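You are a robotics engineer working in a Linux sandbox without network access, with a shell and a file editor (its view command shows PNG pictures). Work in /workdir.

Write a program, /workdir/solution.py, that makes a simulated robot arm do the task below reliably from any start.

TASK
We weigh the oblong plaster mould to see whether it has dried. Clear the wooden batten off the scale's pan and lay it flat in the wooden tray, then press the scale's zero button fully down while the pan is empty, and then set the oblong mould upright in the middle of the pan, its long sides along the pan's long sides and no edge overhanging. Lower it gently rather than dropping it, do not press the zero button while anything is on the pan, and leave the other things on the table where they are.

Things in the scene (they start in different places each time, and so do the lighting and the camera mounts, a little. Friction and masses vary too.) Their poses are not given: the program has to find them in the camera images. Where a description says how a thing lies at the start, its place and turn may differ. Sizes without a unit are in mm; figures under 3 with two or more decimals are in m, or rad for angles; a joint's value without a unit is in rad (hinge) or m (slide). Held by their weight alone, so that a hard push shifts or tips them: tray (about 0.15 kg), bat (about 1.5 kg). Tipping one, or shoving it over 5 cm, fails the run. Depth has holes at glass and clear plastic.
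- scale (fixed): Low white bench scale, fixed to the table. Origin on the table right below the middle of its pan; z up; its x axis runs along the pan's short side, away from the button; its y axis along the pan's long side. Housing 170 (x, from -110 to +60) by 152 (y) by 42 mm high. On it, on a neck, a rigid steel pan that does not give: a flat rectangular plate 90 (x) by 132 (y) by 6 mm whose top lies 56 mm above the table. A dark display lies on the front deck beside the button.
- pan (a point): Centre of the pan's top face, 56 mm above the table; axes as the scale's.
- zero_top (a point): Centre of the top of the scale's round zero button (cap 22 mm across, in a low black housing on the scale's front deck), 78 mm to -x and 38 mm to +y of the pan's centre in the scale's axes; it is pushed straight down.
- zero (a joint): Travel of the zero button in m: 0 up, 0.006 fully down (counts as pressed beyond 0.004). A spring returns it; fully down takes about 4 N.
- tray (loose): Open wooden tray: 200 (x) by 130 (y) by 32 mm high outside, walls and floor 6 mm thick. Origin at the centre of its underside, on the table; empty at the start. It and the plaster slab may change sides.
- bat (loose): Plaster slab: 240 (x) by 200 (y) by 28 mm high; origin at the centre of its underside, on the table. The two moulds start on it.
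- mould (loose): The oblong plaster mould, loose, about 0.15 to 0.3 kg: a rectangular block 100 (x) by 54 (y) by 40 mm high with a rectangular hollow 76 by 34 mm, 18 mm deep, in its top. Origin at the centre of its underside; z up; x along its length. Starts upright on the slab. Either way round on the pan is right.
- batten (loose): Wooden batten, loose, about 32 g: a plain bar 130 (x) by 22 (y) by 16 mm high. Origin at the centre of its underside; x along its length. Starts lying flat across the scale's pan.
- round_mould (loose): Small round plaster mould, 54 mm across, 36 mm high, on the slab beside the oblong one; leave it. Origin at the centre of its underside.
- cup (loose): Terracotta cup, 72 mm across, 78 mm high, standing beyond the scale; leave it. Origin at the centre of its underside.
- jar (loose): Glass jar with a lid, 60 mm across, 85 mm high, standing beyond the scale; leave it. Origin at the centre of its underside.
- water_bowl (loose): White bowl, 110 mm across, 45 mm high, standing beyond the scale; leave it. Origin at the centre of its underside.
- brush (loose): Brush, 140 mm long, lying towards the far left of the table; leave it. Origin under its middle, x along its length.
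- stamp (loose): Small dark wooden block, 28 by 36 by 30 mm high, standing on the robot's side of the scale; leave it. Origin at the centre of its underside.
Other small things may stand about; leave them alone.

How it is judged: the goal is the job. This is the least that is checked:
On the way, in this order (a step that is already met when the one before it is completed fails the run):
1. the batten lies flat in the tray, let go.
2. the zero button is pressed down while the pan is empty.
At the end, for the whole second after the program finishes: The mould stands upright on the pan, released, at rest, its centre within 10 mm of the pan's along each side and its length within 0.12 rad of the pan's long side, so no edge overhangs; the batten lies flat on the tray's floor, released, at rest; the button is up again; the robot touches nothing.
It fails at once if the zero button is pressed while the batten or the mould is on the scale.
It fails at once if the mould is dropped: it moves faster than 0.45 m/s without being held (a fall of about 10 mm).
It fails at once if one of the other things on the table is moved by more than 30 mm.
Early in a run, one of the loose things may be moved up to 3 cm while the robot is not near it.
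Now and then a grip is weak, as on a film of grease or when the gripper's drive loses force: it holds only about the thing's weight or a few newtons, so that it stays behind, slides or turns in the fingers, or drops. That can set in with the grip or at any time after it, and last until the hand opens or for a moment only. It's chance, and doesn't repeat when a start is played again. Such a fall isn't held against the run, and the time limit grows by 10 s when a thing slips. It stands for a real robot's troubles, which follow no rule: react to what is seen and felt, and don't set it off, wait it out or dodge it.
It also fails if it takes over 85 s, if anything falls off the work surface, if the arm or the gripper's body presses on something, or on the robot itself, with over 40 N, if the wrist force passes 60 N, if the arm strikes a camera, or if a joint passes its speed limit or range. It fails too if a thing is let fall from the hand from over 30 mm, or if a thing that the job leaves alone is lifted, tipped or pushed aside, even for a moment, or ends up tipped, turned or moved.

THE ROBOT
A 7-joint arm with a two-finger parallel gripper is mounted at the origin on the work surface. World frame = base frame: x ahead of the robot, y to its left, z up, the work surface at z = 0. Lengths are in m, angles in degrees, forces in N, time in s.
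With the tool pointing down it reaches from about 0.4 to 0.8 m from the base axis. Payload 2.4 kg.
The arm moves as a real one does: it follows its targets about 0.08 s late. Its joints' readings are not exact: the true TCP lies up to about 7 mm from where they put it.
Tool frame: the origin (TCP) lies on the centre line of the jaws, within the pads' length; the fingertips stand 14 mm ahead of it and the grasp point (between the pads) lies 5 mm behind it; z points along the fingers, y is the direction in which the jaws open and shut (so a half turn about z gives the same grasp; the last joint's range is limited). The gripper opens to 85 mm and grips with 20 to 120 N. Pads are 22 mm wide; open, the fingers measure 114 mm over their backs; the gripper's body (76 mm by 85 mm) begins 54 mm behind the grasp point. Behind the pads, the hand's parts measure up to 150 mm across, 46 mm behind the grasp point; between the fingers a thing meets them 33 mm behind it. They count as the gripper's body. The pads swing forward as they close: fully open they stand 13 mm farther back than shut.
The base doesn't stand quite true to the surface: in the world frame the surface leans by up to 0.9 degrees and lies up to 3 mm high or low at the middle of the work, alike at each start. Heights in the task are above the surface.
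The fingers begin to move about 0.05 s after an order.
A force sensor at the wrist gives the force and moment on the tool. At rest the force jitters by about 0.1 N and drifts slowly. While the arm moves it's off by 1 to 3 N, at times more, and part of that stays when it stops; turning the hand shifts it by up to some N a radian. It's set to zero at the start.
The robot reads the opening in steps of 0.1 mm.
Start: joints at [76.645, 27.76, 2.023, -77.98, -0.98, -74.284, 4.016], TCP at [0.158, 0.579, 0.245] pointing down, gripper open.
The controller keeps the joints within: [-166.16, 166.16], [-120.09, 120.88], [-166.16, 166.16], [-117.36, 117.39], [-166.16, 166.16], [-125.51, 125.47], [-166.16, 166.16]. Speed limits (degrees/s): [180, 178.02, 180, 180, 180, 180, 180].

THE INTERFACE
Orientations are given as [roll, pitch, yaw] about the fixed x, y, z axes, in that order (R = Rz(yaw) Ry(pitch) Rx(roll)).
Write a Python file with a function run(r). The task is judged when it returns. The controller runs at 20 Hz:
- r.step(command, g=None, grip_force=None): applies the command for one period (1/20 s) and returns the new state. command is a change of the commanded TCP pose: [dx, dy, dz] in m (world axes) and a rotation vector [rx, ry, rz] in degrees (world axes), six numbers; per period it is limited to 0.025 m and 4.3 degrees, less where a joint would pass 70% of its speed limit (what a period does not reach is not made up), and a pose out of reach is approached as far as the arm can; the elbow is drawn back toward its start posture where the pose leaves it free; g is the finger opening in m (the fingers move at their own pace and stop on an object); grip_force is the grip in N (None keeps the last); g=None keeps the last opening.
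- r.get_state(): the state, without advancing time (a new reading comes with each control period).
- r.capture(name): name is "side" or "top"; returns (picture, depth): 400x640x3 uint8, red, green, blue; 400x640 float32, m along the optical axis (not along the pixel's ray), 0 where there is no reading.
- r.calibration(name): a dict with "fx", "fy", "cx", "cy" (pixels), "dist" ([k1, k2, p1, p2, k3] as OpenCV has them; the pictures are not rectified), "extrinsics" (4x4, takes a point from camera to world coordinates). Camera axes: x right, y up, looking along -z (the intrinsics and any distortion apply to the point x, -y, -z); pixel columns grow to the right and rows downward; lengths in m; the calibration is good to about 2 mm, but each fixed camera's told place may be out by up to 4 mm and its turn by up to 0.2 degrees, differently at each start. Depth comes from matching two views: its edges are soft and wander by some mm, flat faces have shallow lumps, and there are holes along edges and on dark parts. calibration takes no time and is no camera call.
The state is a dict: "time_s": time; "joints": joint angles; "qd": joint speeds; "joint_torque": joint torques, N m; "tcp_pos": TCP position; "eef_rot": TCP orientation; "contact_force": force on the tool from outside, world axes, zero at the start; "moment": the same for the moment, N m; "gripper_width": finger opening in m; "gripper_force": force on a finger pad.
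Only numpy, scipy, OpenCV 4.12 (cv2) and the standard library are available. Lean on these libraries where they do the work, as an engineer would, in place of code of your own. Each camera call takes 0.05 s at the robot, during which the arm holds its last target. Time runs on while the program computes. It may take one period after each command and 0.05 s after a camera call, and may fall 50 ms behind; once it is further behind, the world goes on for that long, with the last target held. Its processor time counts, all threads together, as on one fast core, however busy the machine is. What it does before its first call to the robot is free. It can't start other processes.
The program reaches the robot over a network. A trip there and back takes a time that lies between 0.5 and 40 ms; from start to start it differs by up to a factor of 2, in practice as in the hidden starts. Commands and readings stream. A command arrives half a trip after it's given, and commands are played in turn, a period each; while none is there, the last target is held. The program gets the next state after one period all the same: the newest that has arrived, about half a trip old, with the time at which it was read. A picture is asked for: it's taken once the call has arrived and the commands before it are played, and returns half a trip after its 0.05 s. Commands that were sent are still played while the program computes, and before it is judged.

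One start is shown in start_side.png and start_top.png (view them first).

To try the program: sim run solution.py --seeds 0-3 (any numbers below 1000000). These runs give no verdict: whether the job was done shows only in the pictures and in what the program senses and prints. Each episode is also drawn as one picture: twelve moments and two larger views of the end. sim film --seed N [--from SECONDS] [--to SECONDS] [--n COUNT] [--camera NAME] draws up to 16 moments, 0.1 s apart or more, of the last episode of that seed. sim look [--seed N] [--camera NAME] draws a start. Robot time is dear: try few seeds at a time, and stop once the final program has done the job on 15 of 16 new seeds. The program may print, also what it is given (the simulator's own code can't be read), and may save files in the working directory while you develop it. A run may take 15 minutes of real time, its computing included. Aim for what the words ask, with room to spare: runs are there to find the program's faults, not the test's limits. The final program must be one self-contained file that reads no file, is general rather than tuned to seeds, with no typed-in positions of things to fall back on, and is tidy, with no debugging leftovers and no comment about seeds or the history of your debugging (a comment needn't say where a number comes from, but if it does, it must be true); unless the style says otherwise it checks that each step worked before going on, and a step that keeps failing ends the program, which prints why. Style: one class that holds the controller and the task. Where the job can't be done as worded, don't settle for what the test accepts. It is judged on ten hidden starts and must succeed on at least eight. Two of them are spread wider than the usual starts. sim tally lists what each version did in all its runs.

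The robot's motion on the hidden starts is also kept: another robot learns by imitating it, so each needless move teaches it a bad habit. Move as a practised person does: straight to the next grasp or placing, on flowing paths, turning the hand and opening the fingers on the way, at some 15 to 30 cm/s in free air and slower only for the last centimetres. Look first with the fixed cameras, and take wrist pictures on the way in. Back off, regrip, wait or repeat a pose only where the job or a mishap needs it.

View /workdir/start_side.png

View /workdir/start_top.png

```bash
cd /workdir; ls -la; sim --help; nproc; python3 -V
```

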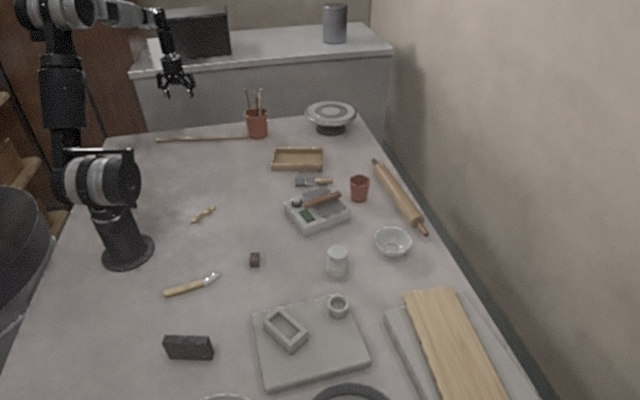

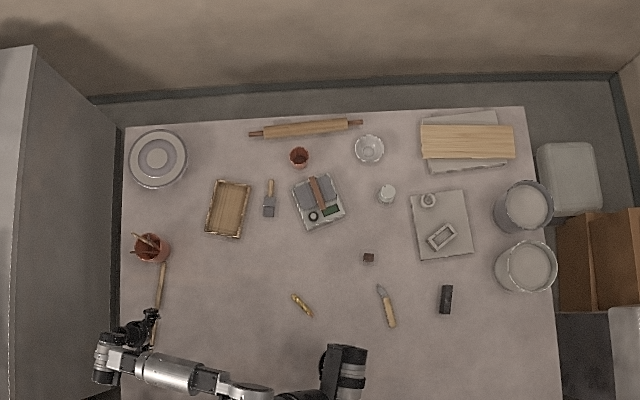

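```text
total 704
drwxr-xr-x  3 agent agent   4096 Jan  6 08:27 .
drwxr-xr-x 23 root  root    4096 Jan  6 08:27 ..
drwxr-xr-x  2 agent agent   4096 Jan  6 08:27 pics
-rw-r--r--  1 agent agent 348955 Jan  1  1970 start_side.png
-rw-r--r--  1 agent agent 353597 Jan  1  1970 start_top.png
usage: sim [-h] {run,look,film,tally} ...

positional arguments:
  {run,look,film,tally}

options:
  -h, --help            show this help message and exit
4
Python 3.13.15
```

```bash
cd /workdir; sim run --help; sim look --help; sim film --help; mkdir -p d
cat > cap.py <<'E'
import numpy as np, pickle, time, os
def run(r):
    s=r.get_state(); print(s)
    out={'s':s}
    for n in ('top','side'):
        out[n+'_cal']=r.calibration(n)
        out[n]=[r.capture(n) for _ in range(4)]
    print(out['top_cal'],out['side_cal'], r.get_state()['time_s'])
    i=0
    while os.path.exists(f'd/c{i}.pkl'): i+=1
    pickle.dump(out,open(f'd/c{i}.pkl','wb')); print(i)
E
time sim run cap.py --seeds 0; ls d pics
```

```text
usage: sim run [-h] [--seeds SEEDS] [--film] program

positional arguments:
  program

options:
  -h, --help     show this help message and exit
  --seeds SEEDS
  --film
usage: sim look [-h] [--seed SEED] [--camera CAMERA]

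options:
  -h, --help       show this help message and exit
  --seed SEED
  --camera CAMERA
usage: sim film [-h] [--seed SEED] [--from START] [--to STOP] [--n N]
                [--camera CAMERA]

options:
  -h, --help       show this help message and exit
  --seed SEED
  --from START
  --to STOP
  --n N
  --camera CAMERA
seed 0: ran (1.95 s)
  peaks (forces smoothed over 0.04 s; joint_speed as a share of its limit): {'wrist_N': 0.02, 'joint_speed': 0.0}
  printed:
    {'time_s': 0.0, 'joints': array([ 76.64504984,  27.81888936,   2.02701879, -78.02874867,
            -0.97446152, -74.28393742,   4.0166019 ]), 'qd': array([-0.1354242 , -0.05640505, -0.11463283,  0.01800331,  0.1119595 ,
            0.16048217,  0.01469944]), 'joint_torque': array([-1.78078659e-01, -3.54113490e+01, -1.68498797e+00,  1.41692193e+01,
           -6.41989870e-01, -1.88211050e-02,  2.80879521e-02]), 'tcp_pos': array([0.15801468, 0.57840799, 0.24429946]), 'eef_rot': array([-1.79999663e+02,  1.14862668e-01,  7.47221343e+01]), 'contact_force': array([0., 0., 0.]), 'moment': array([-0.00405777, -0.00262471, -0.00610352]), 'gripper_force': 0.0, 'gripper_width': 0.085384}
    {'fx': 477.08665531576446, 'fy': 477.08665531576446, 'cx': 327.5503561722814, 'cy': 205.73910209399472, 'dist': array([-0.1441299,  0.       ,  0.       ,  0.       ,  0.       ]), 'extrinsics': array([[-0.01774652,  0.97642883, -0.21510881,  0.22104284],
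           [-0.99972646, -0.0206069 , -0.01106188, -0.01415168],
           [-0.01523387,  0.21485366,  0.97652744,  1.7090554 ],
           [ 0.        ,  0.        ,  0.        ,  1.        ]])} {'fx': 380.22801499027423, 'fy': 380.22801499027423, 'cx': 312.3609541736098, 'cy': 200.79148801390673, 'dist': array([-0.07756243,  0.        ,  0.        ,  0.        ,  0.        ]), 'extrinsics': array([[ 0.98561581,  0.10139562, -0.13520507,  0.43098431],
           [-0.1689784 ,  0.60446632, -0.7785029 , -0.88660495],
           [ 0.00279013,  0.7901515 ,  0.61290523,  0.77071765],
           [ 0.        ,  0.        ,  0.        ,  1.        ]])} 0.6333
    0
1 run
d:
c0.pkl

pics:

real	0m4.949s
user	0m0.030s
sys	0m0.000s
```

```bash
cd /workdir; sim run cap.py --seeds 1-7 | grep -v array | grep -E "seed|^ +[0-9]+$"; ls d pics . ; python3 -c "import matplotlib, cv2, scipy; print(scipy.__version__)"
```

```text
seed 1: ran (1.9 s)
    3
seed 2: ran (1.9 s)
    1
seed 3: ran (1.92 s)
    2
seed 4: ran (1.95 s)
    4
seed 5: ran (1.83 s)
    5
seed 6: ran (1.9 s)
    7
seed 7: ran (1.94 s)
    6
.:
cap.py
d
pics
start_side.png
start_top.png

d:
c0.pkl
c1.pkl
c2.pkl
c3.pkl
c4.pkl
c5.pkl
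c6.pkl
c7.pkl

pics:
Traceback (most recent call last):
  File "<string>", line 1, in <module>
    import matplotlib, cv2, scipy; print(scipy.__version__)
    ^^^^^^^^^^^^^^^^^^^^^^^^^^^^^
ModuleNotFoundError: No module named 'matplotlib'
```

```bash
cd /workdir; cat > viz.py <<'E'
import numpy as np,pickle,cv2
def cloud(dep,cal):
    h,w=dep.shape
    u,v=np.meshgrid(np.arange(w),np.arange(h))
    K=np.array([[cal['fx'],0,cal['cx']],[0,cal['fy'],cal['cy']],[0,0,1]])
    n=cv2.undistortPoints(np.stack([u,v],-1).reshape(-1,1,2).astype(float),K,cal['dist']).reshape(h,w,2)
    P=np.stack([n[...,0]*dep,-n[...,1]*dep,-dep],-1)
    E=cal['extrinsics']
    return P@E[:3,:3].T+E[:3,3]
if __name__=='__main__':
    D=[pickle.load(open(f'd/c{i}.pkl','rb')) for i in range(8)]
    cv2.imwrite('pics/all.png',np.vstack([np.hstack([cv2.resize(D[i*2+j]['top'][0][0][80:340,100:560,::-1],None,fx=1.7,fy=1.7) for j in range(2)]) for i in range(4)]))
    cv2.imwrite('pics/alls.png',np.vstack([np.hstack([D[i*2+j]['side'][0][0][:,:,::-1] for j in range(2)]) for i in range(4)]))
    d=D[0]
    for n,sl in (('top',np.s_[140:280,190:490]),('side',np.s_[130:400,200:440])):
        im,dep=d[n][0]
        P=cloud(dep,d[n+'_cal'])
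        z=cv2.applyColorMap(np.clip((P[...,2]+.01)/.1*255,0,255).astype(np.uint8),cv2.COLORMAP_TURBO); z[dep==0]=0
        f=5 if n=='top' else 4
        st=np.vstack if n=='top' else np.hstack
        cv2.imwrite(f'pics/{n}.png',st([cv2.resize(im[sl][...,::-1],None,fx=f,fy=f,interpolation=cv2.INTER_CUBIC),cv2.resize(z[sl],None,fx=f,fy=f,interpolation=0)]))
        a=d[n][1][1]; m=(a>0)&(dep>0); print(np.std((a-dep)[sl][m[sl]]),np.median(abs(a-dep)[sl][m[sl]]), np.std(im.astype(float)-d[n][1][0]))
E
python3 viz.py
```

View /workdir/pics/all.png

View /workdir/pics/alls.png

View /workdir/pics/top.png

View /workdir/pics/side.png

```text
0.006684619 0.0044521093 3.6359770861618133
0.0059043025 0.0022711754 4.272578332657791
```

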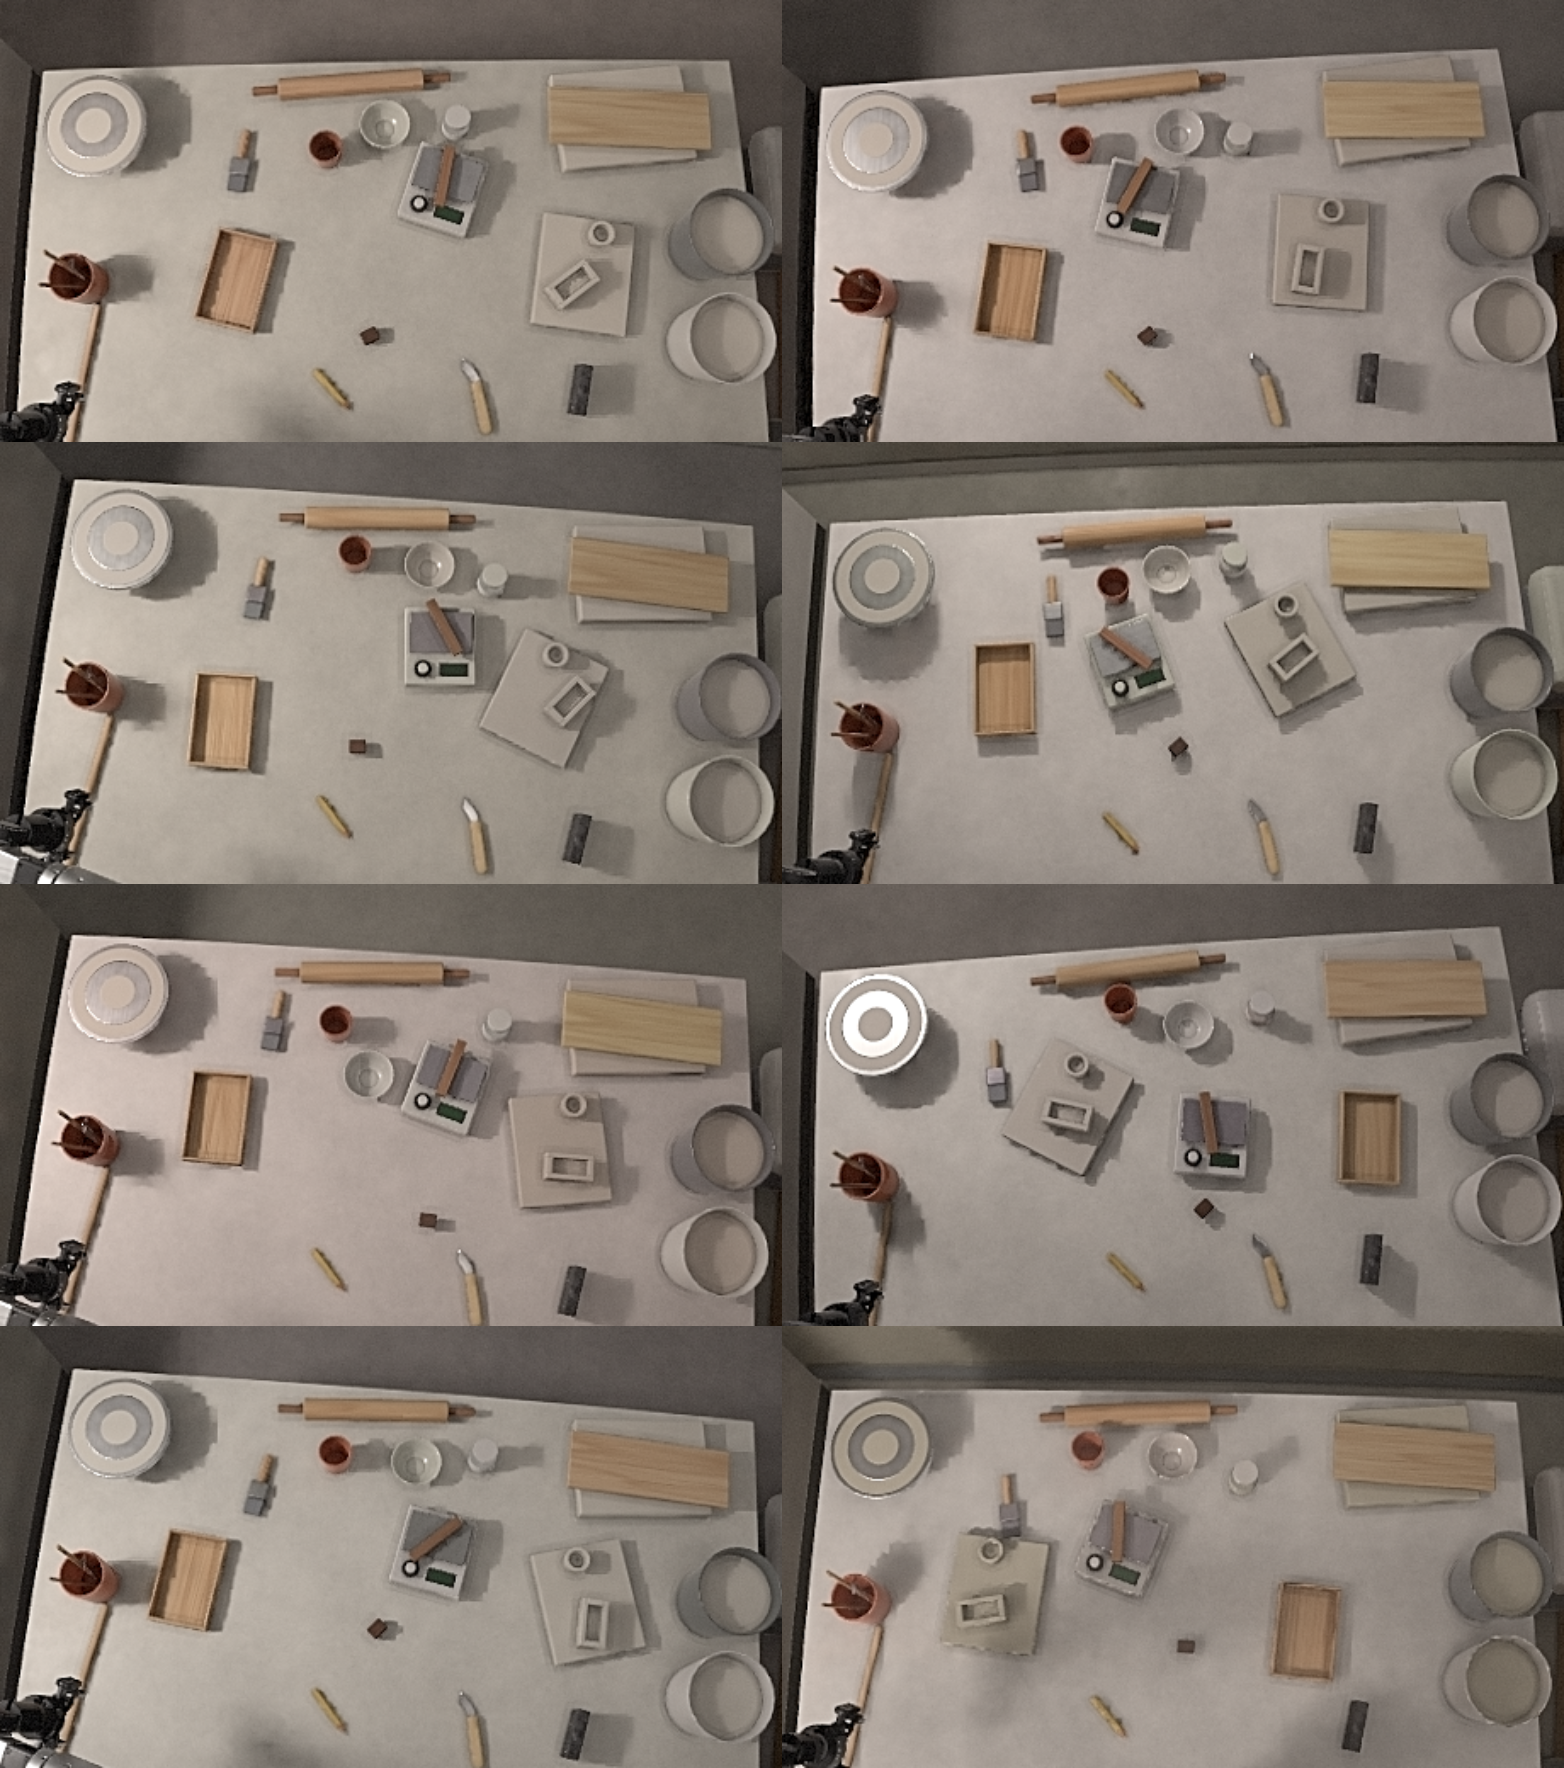

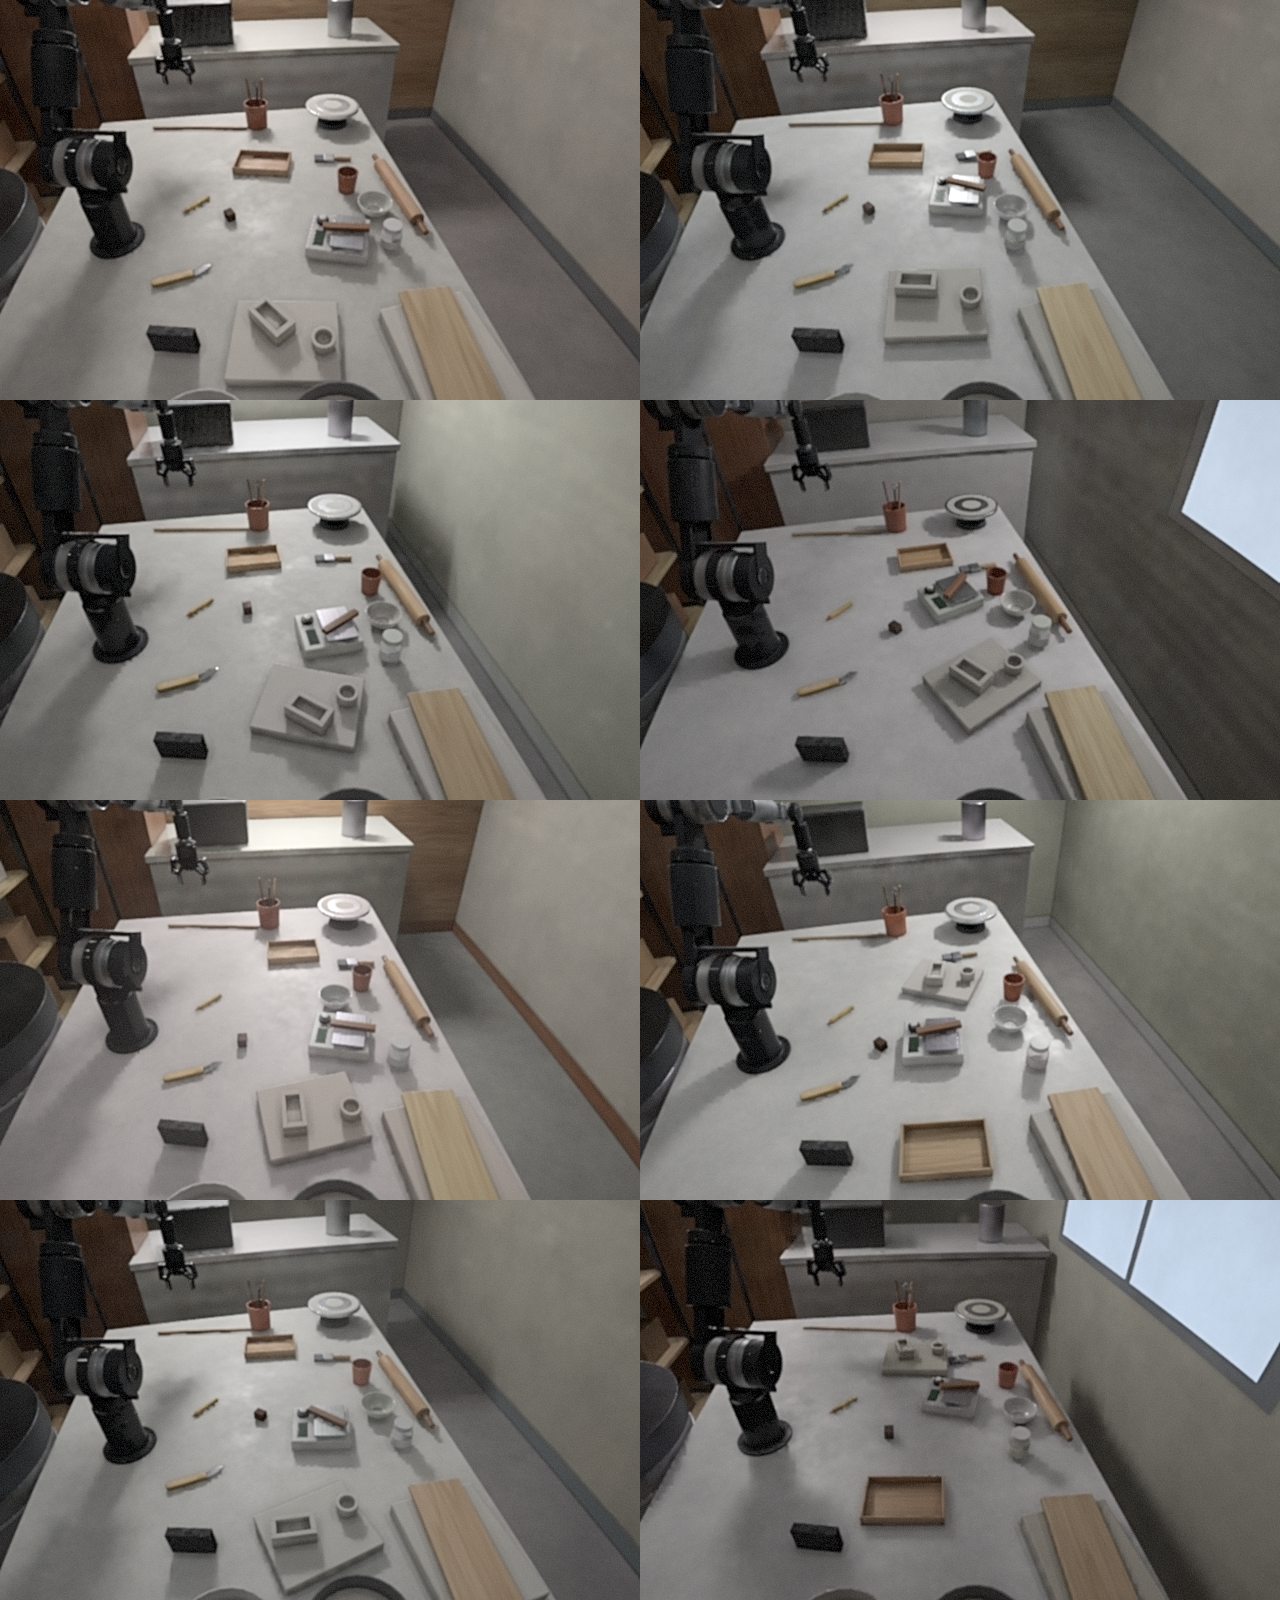

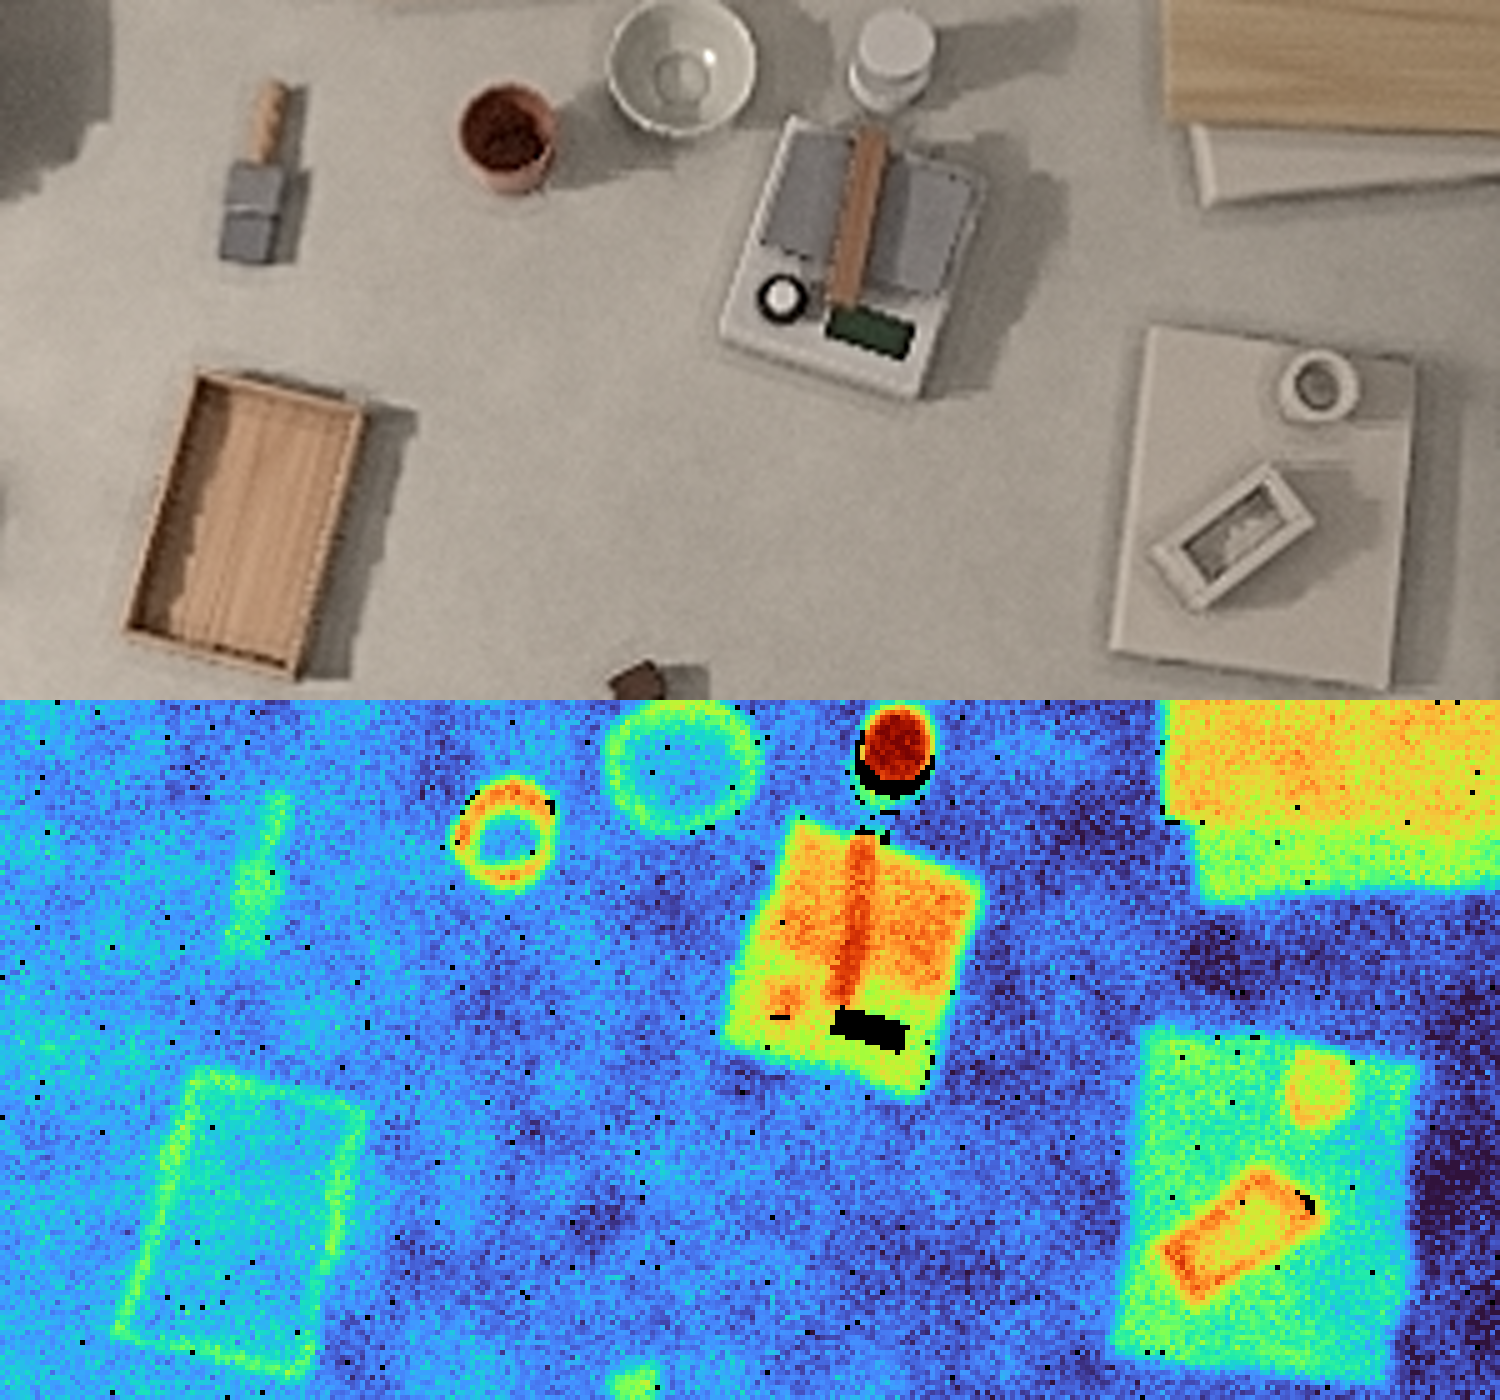

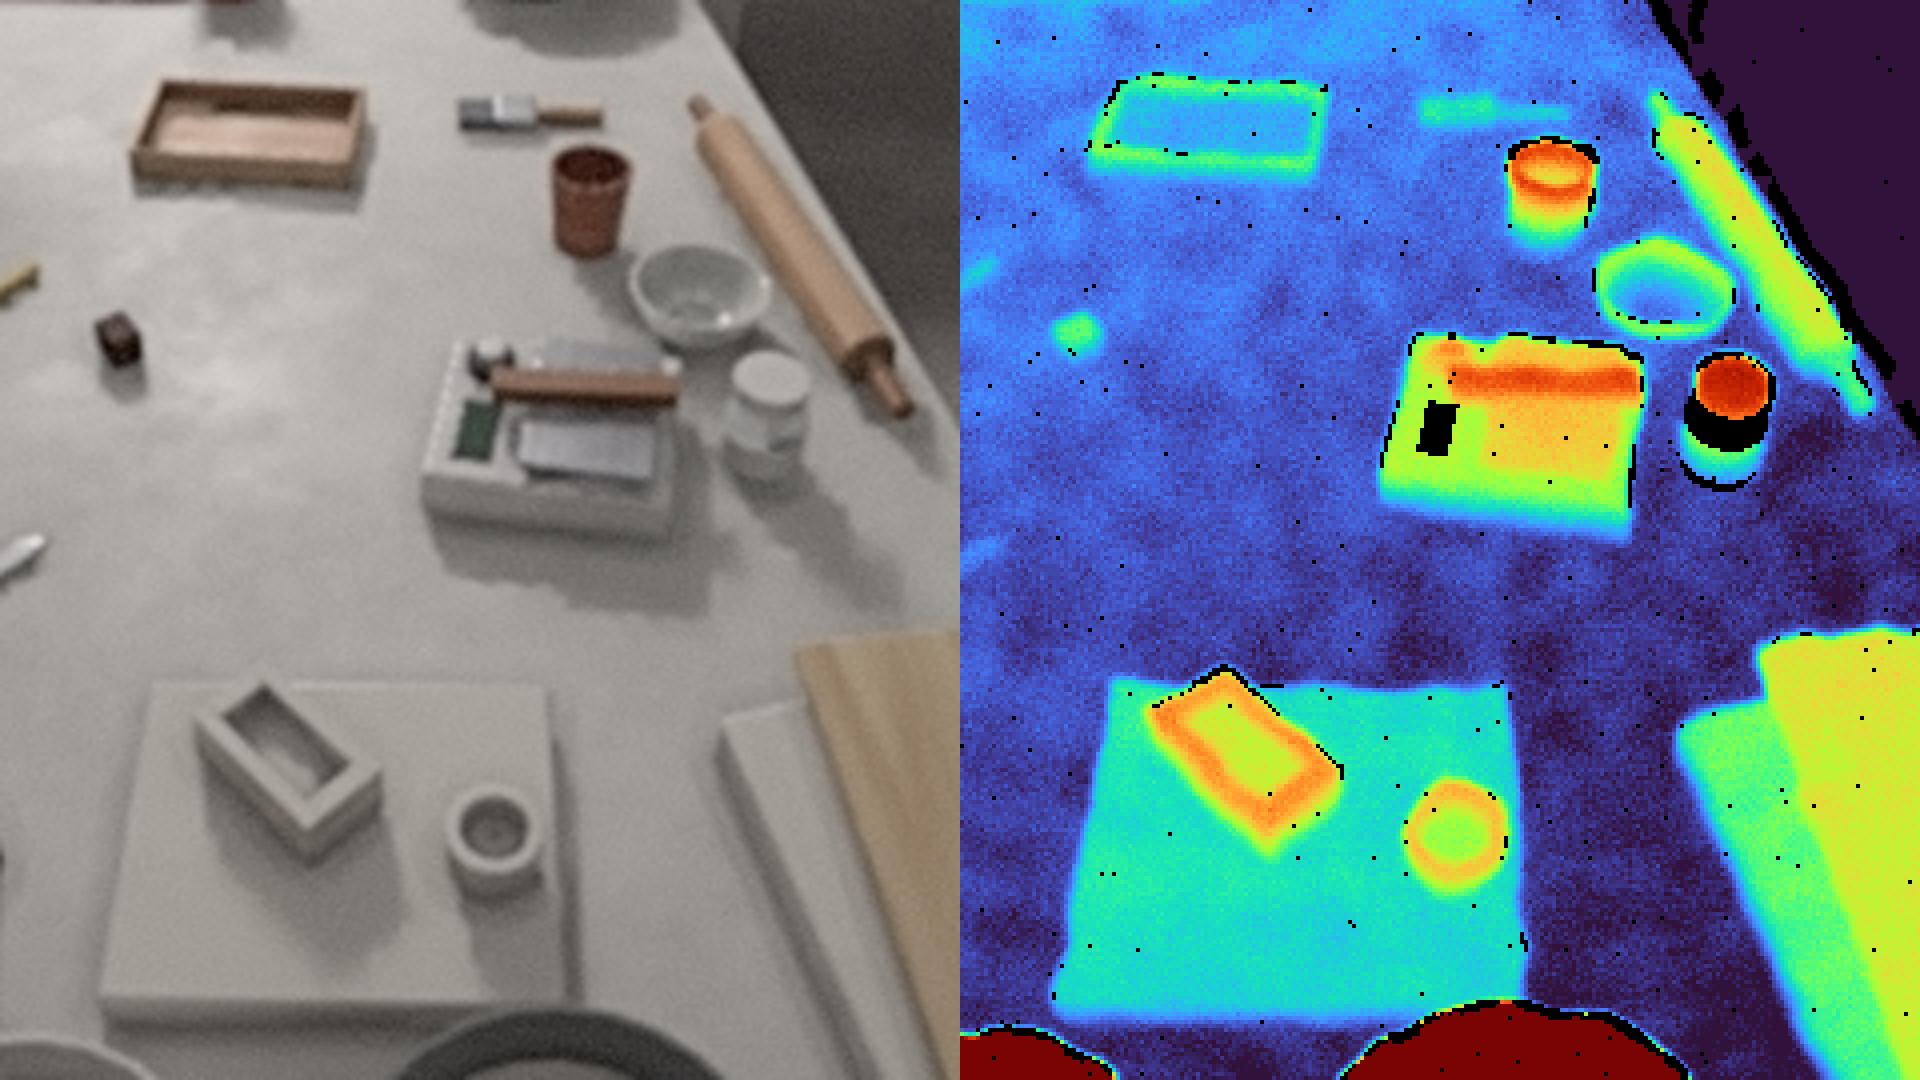

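```bash
cd /workdir; cat > pl.py <<'E'
from viz import *
for i in range(8):
    d=pickle.load(open(f'd/c{i}.pkl','rb'))
    o=[]
    for n in ('top','side'):
        dep=d[n][0][1]; P=cloud(dep,d[n+'_cal'])[dep>0]
        P=P[(P[:,0]>.25)&(P[:,0]<.85)&(abs(P[:,1])<.55)&(abs(P[:,2])<.025)]
        A=np.c_[P[:,0]-.6,P[:,1],np.ones(len(P))]; m=np.ones(len(P),bool)
        for t in (.012,.008,.006,.006,.006):
            c=np.linalg.lstsq(A[m],P[m,2],rcond=None)[0]; m=abs(A@c-P[:,2])<t
        o+= [np.round([np.degrees(c[0]),np.degrees(c[1]),c[2]*1e3,np.std((A@c-P[:,2])[m])*1e3],2)]
        ds=np.array([x[1] for x in d[n]])
        if i==0:
            a=cv2.GaussianBlur(ds[0]-ds[1],(0,0),2)
            m=(ds>0).all(0); df=np.where(m,ds[0]-ds[1],0); print('lowpass diff',np.median(abs(cv2.GaussianBlur(df,(0,0),3)[200:300,200:400])))
    print(i,*o, d['top_cal']['extrinsics'][:3,3].round(2), d['side_cal']['extrinsics'][:3,3].round(2))
E
python3 pl.py; sim look --seed 1 --camera foo
```

```text
lowpass diff 0.0013400307
lowpass diff 0.0009530629
0 [-0.1   0.82  5.72  3.14] [-0.35  0.93  0.    2.19] [ 0.22 -0.01  1.71] [ 0.43 -0.89  0.77]
1 [-0.19  0.81 10.24  3.16] [-0.03  0.85  4.9   2.22] [0.21 0.01 1.74] [ 0.43 -0.87  0.81]
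2 [-0.21  0.59  0.71  3.18] [-0.1   0.63 -0.56  2.2 ] [ 0.23 -0.    1.74] [ 0.41 -0.86  0.77]
3 [-0.23  1.01 -7.3   3.17] [-0.11  0.81  0.33  2.21] [ 0.21 -0.    1.73] [ 0.43 -0.87  0.79]
4 [-0.08  0.77 -7.78  3.19] [-0.3   0.9   1.69  2.3 ] [ 0.21 -0.02  1.73] [ 0.45 -0.9   0.8 ]
5 [-0.11  0.71 -5.14  3.18] [-0.16  0.91  1.64  2.39] [0.22 0.01 1.72] [ 0.41 -0.87  0.79]
6 [0.   0.84 0.39 3.17] [-0.19  0.83  2.56  2.22] [ 0.2  -0.01  1.71] [ 0.41 -0.89  0.79]
7 [-0.24  0.66  0.9   3.17] [-0.04  0.76  0.79  2.25] [ 0.24 -0.02  1.72] [ 0.43 -0.89  0.78]
refused: cameras: side, top
```

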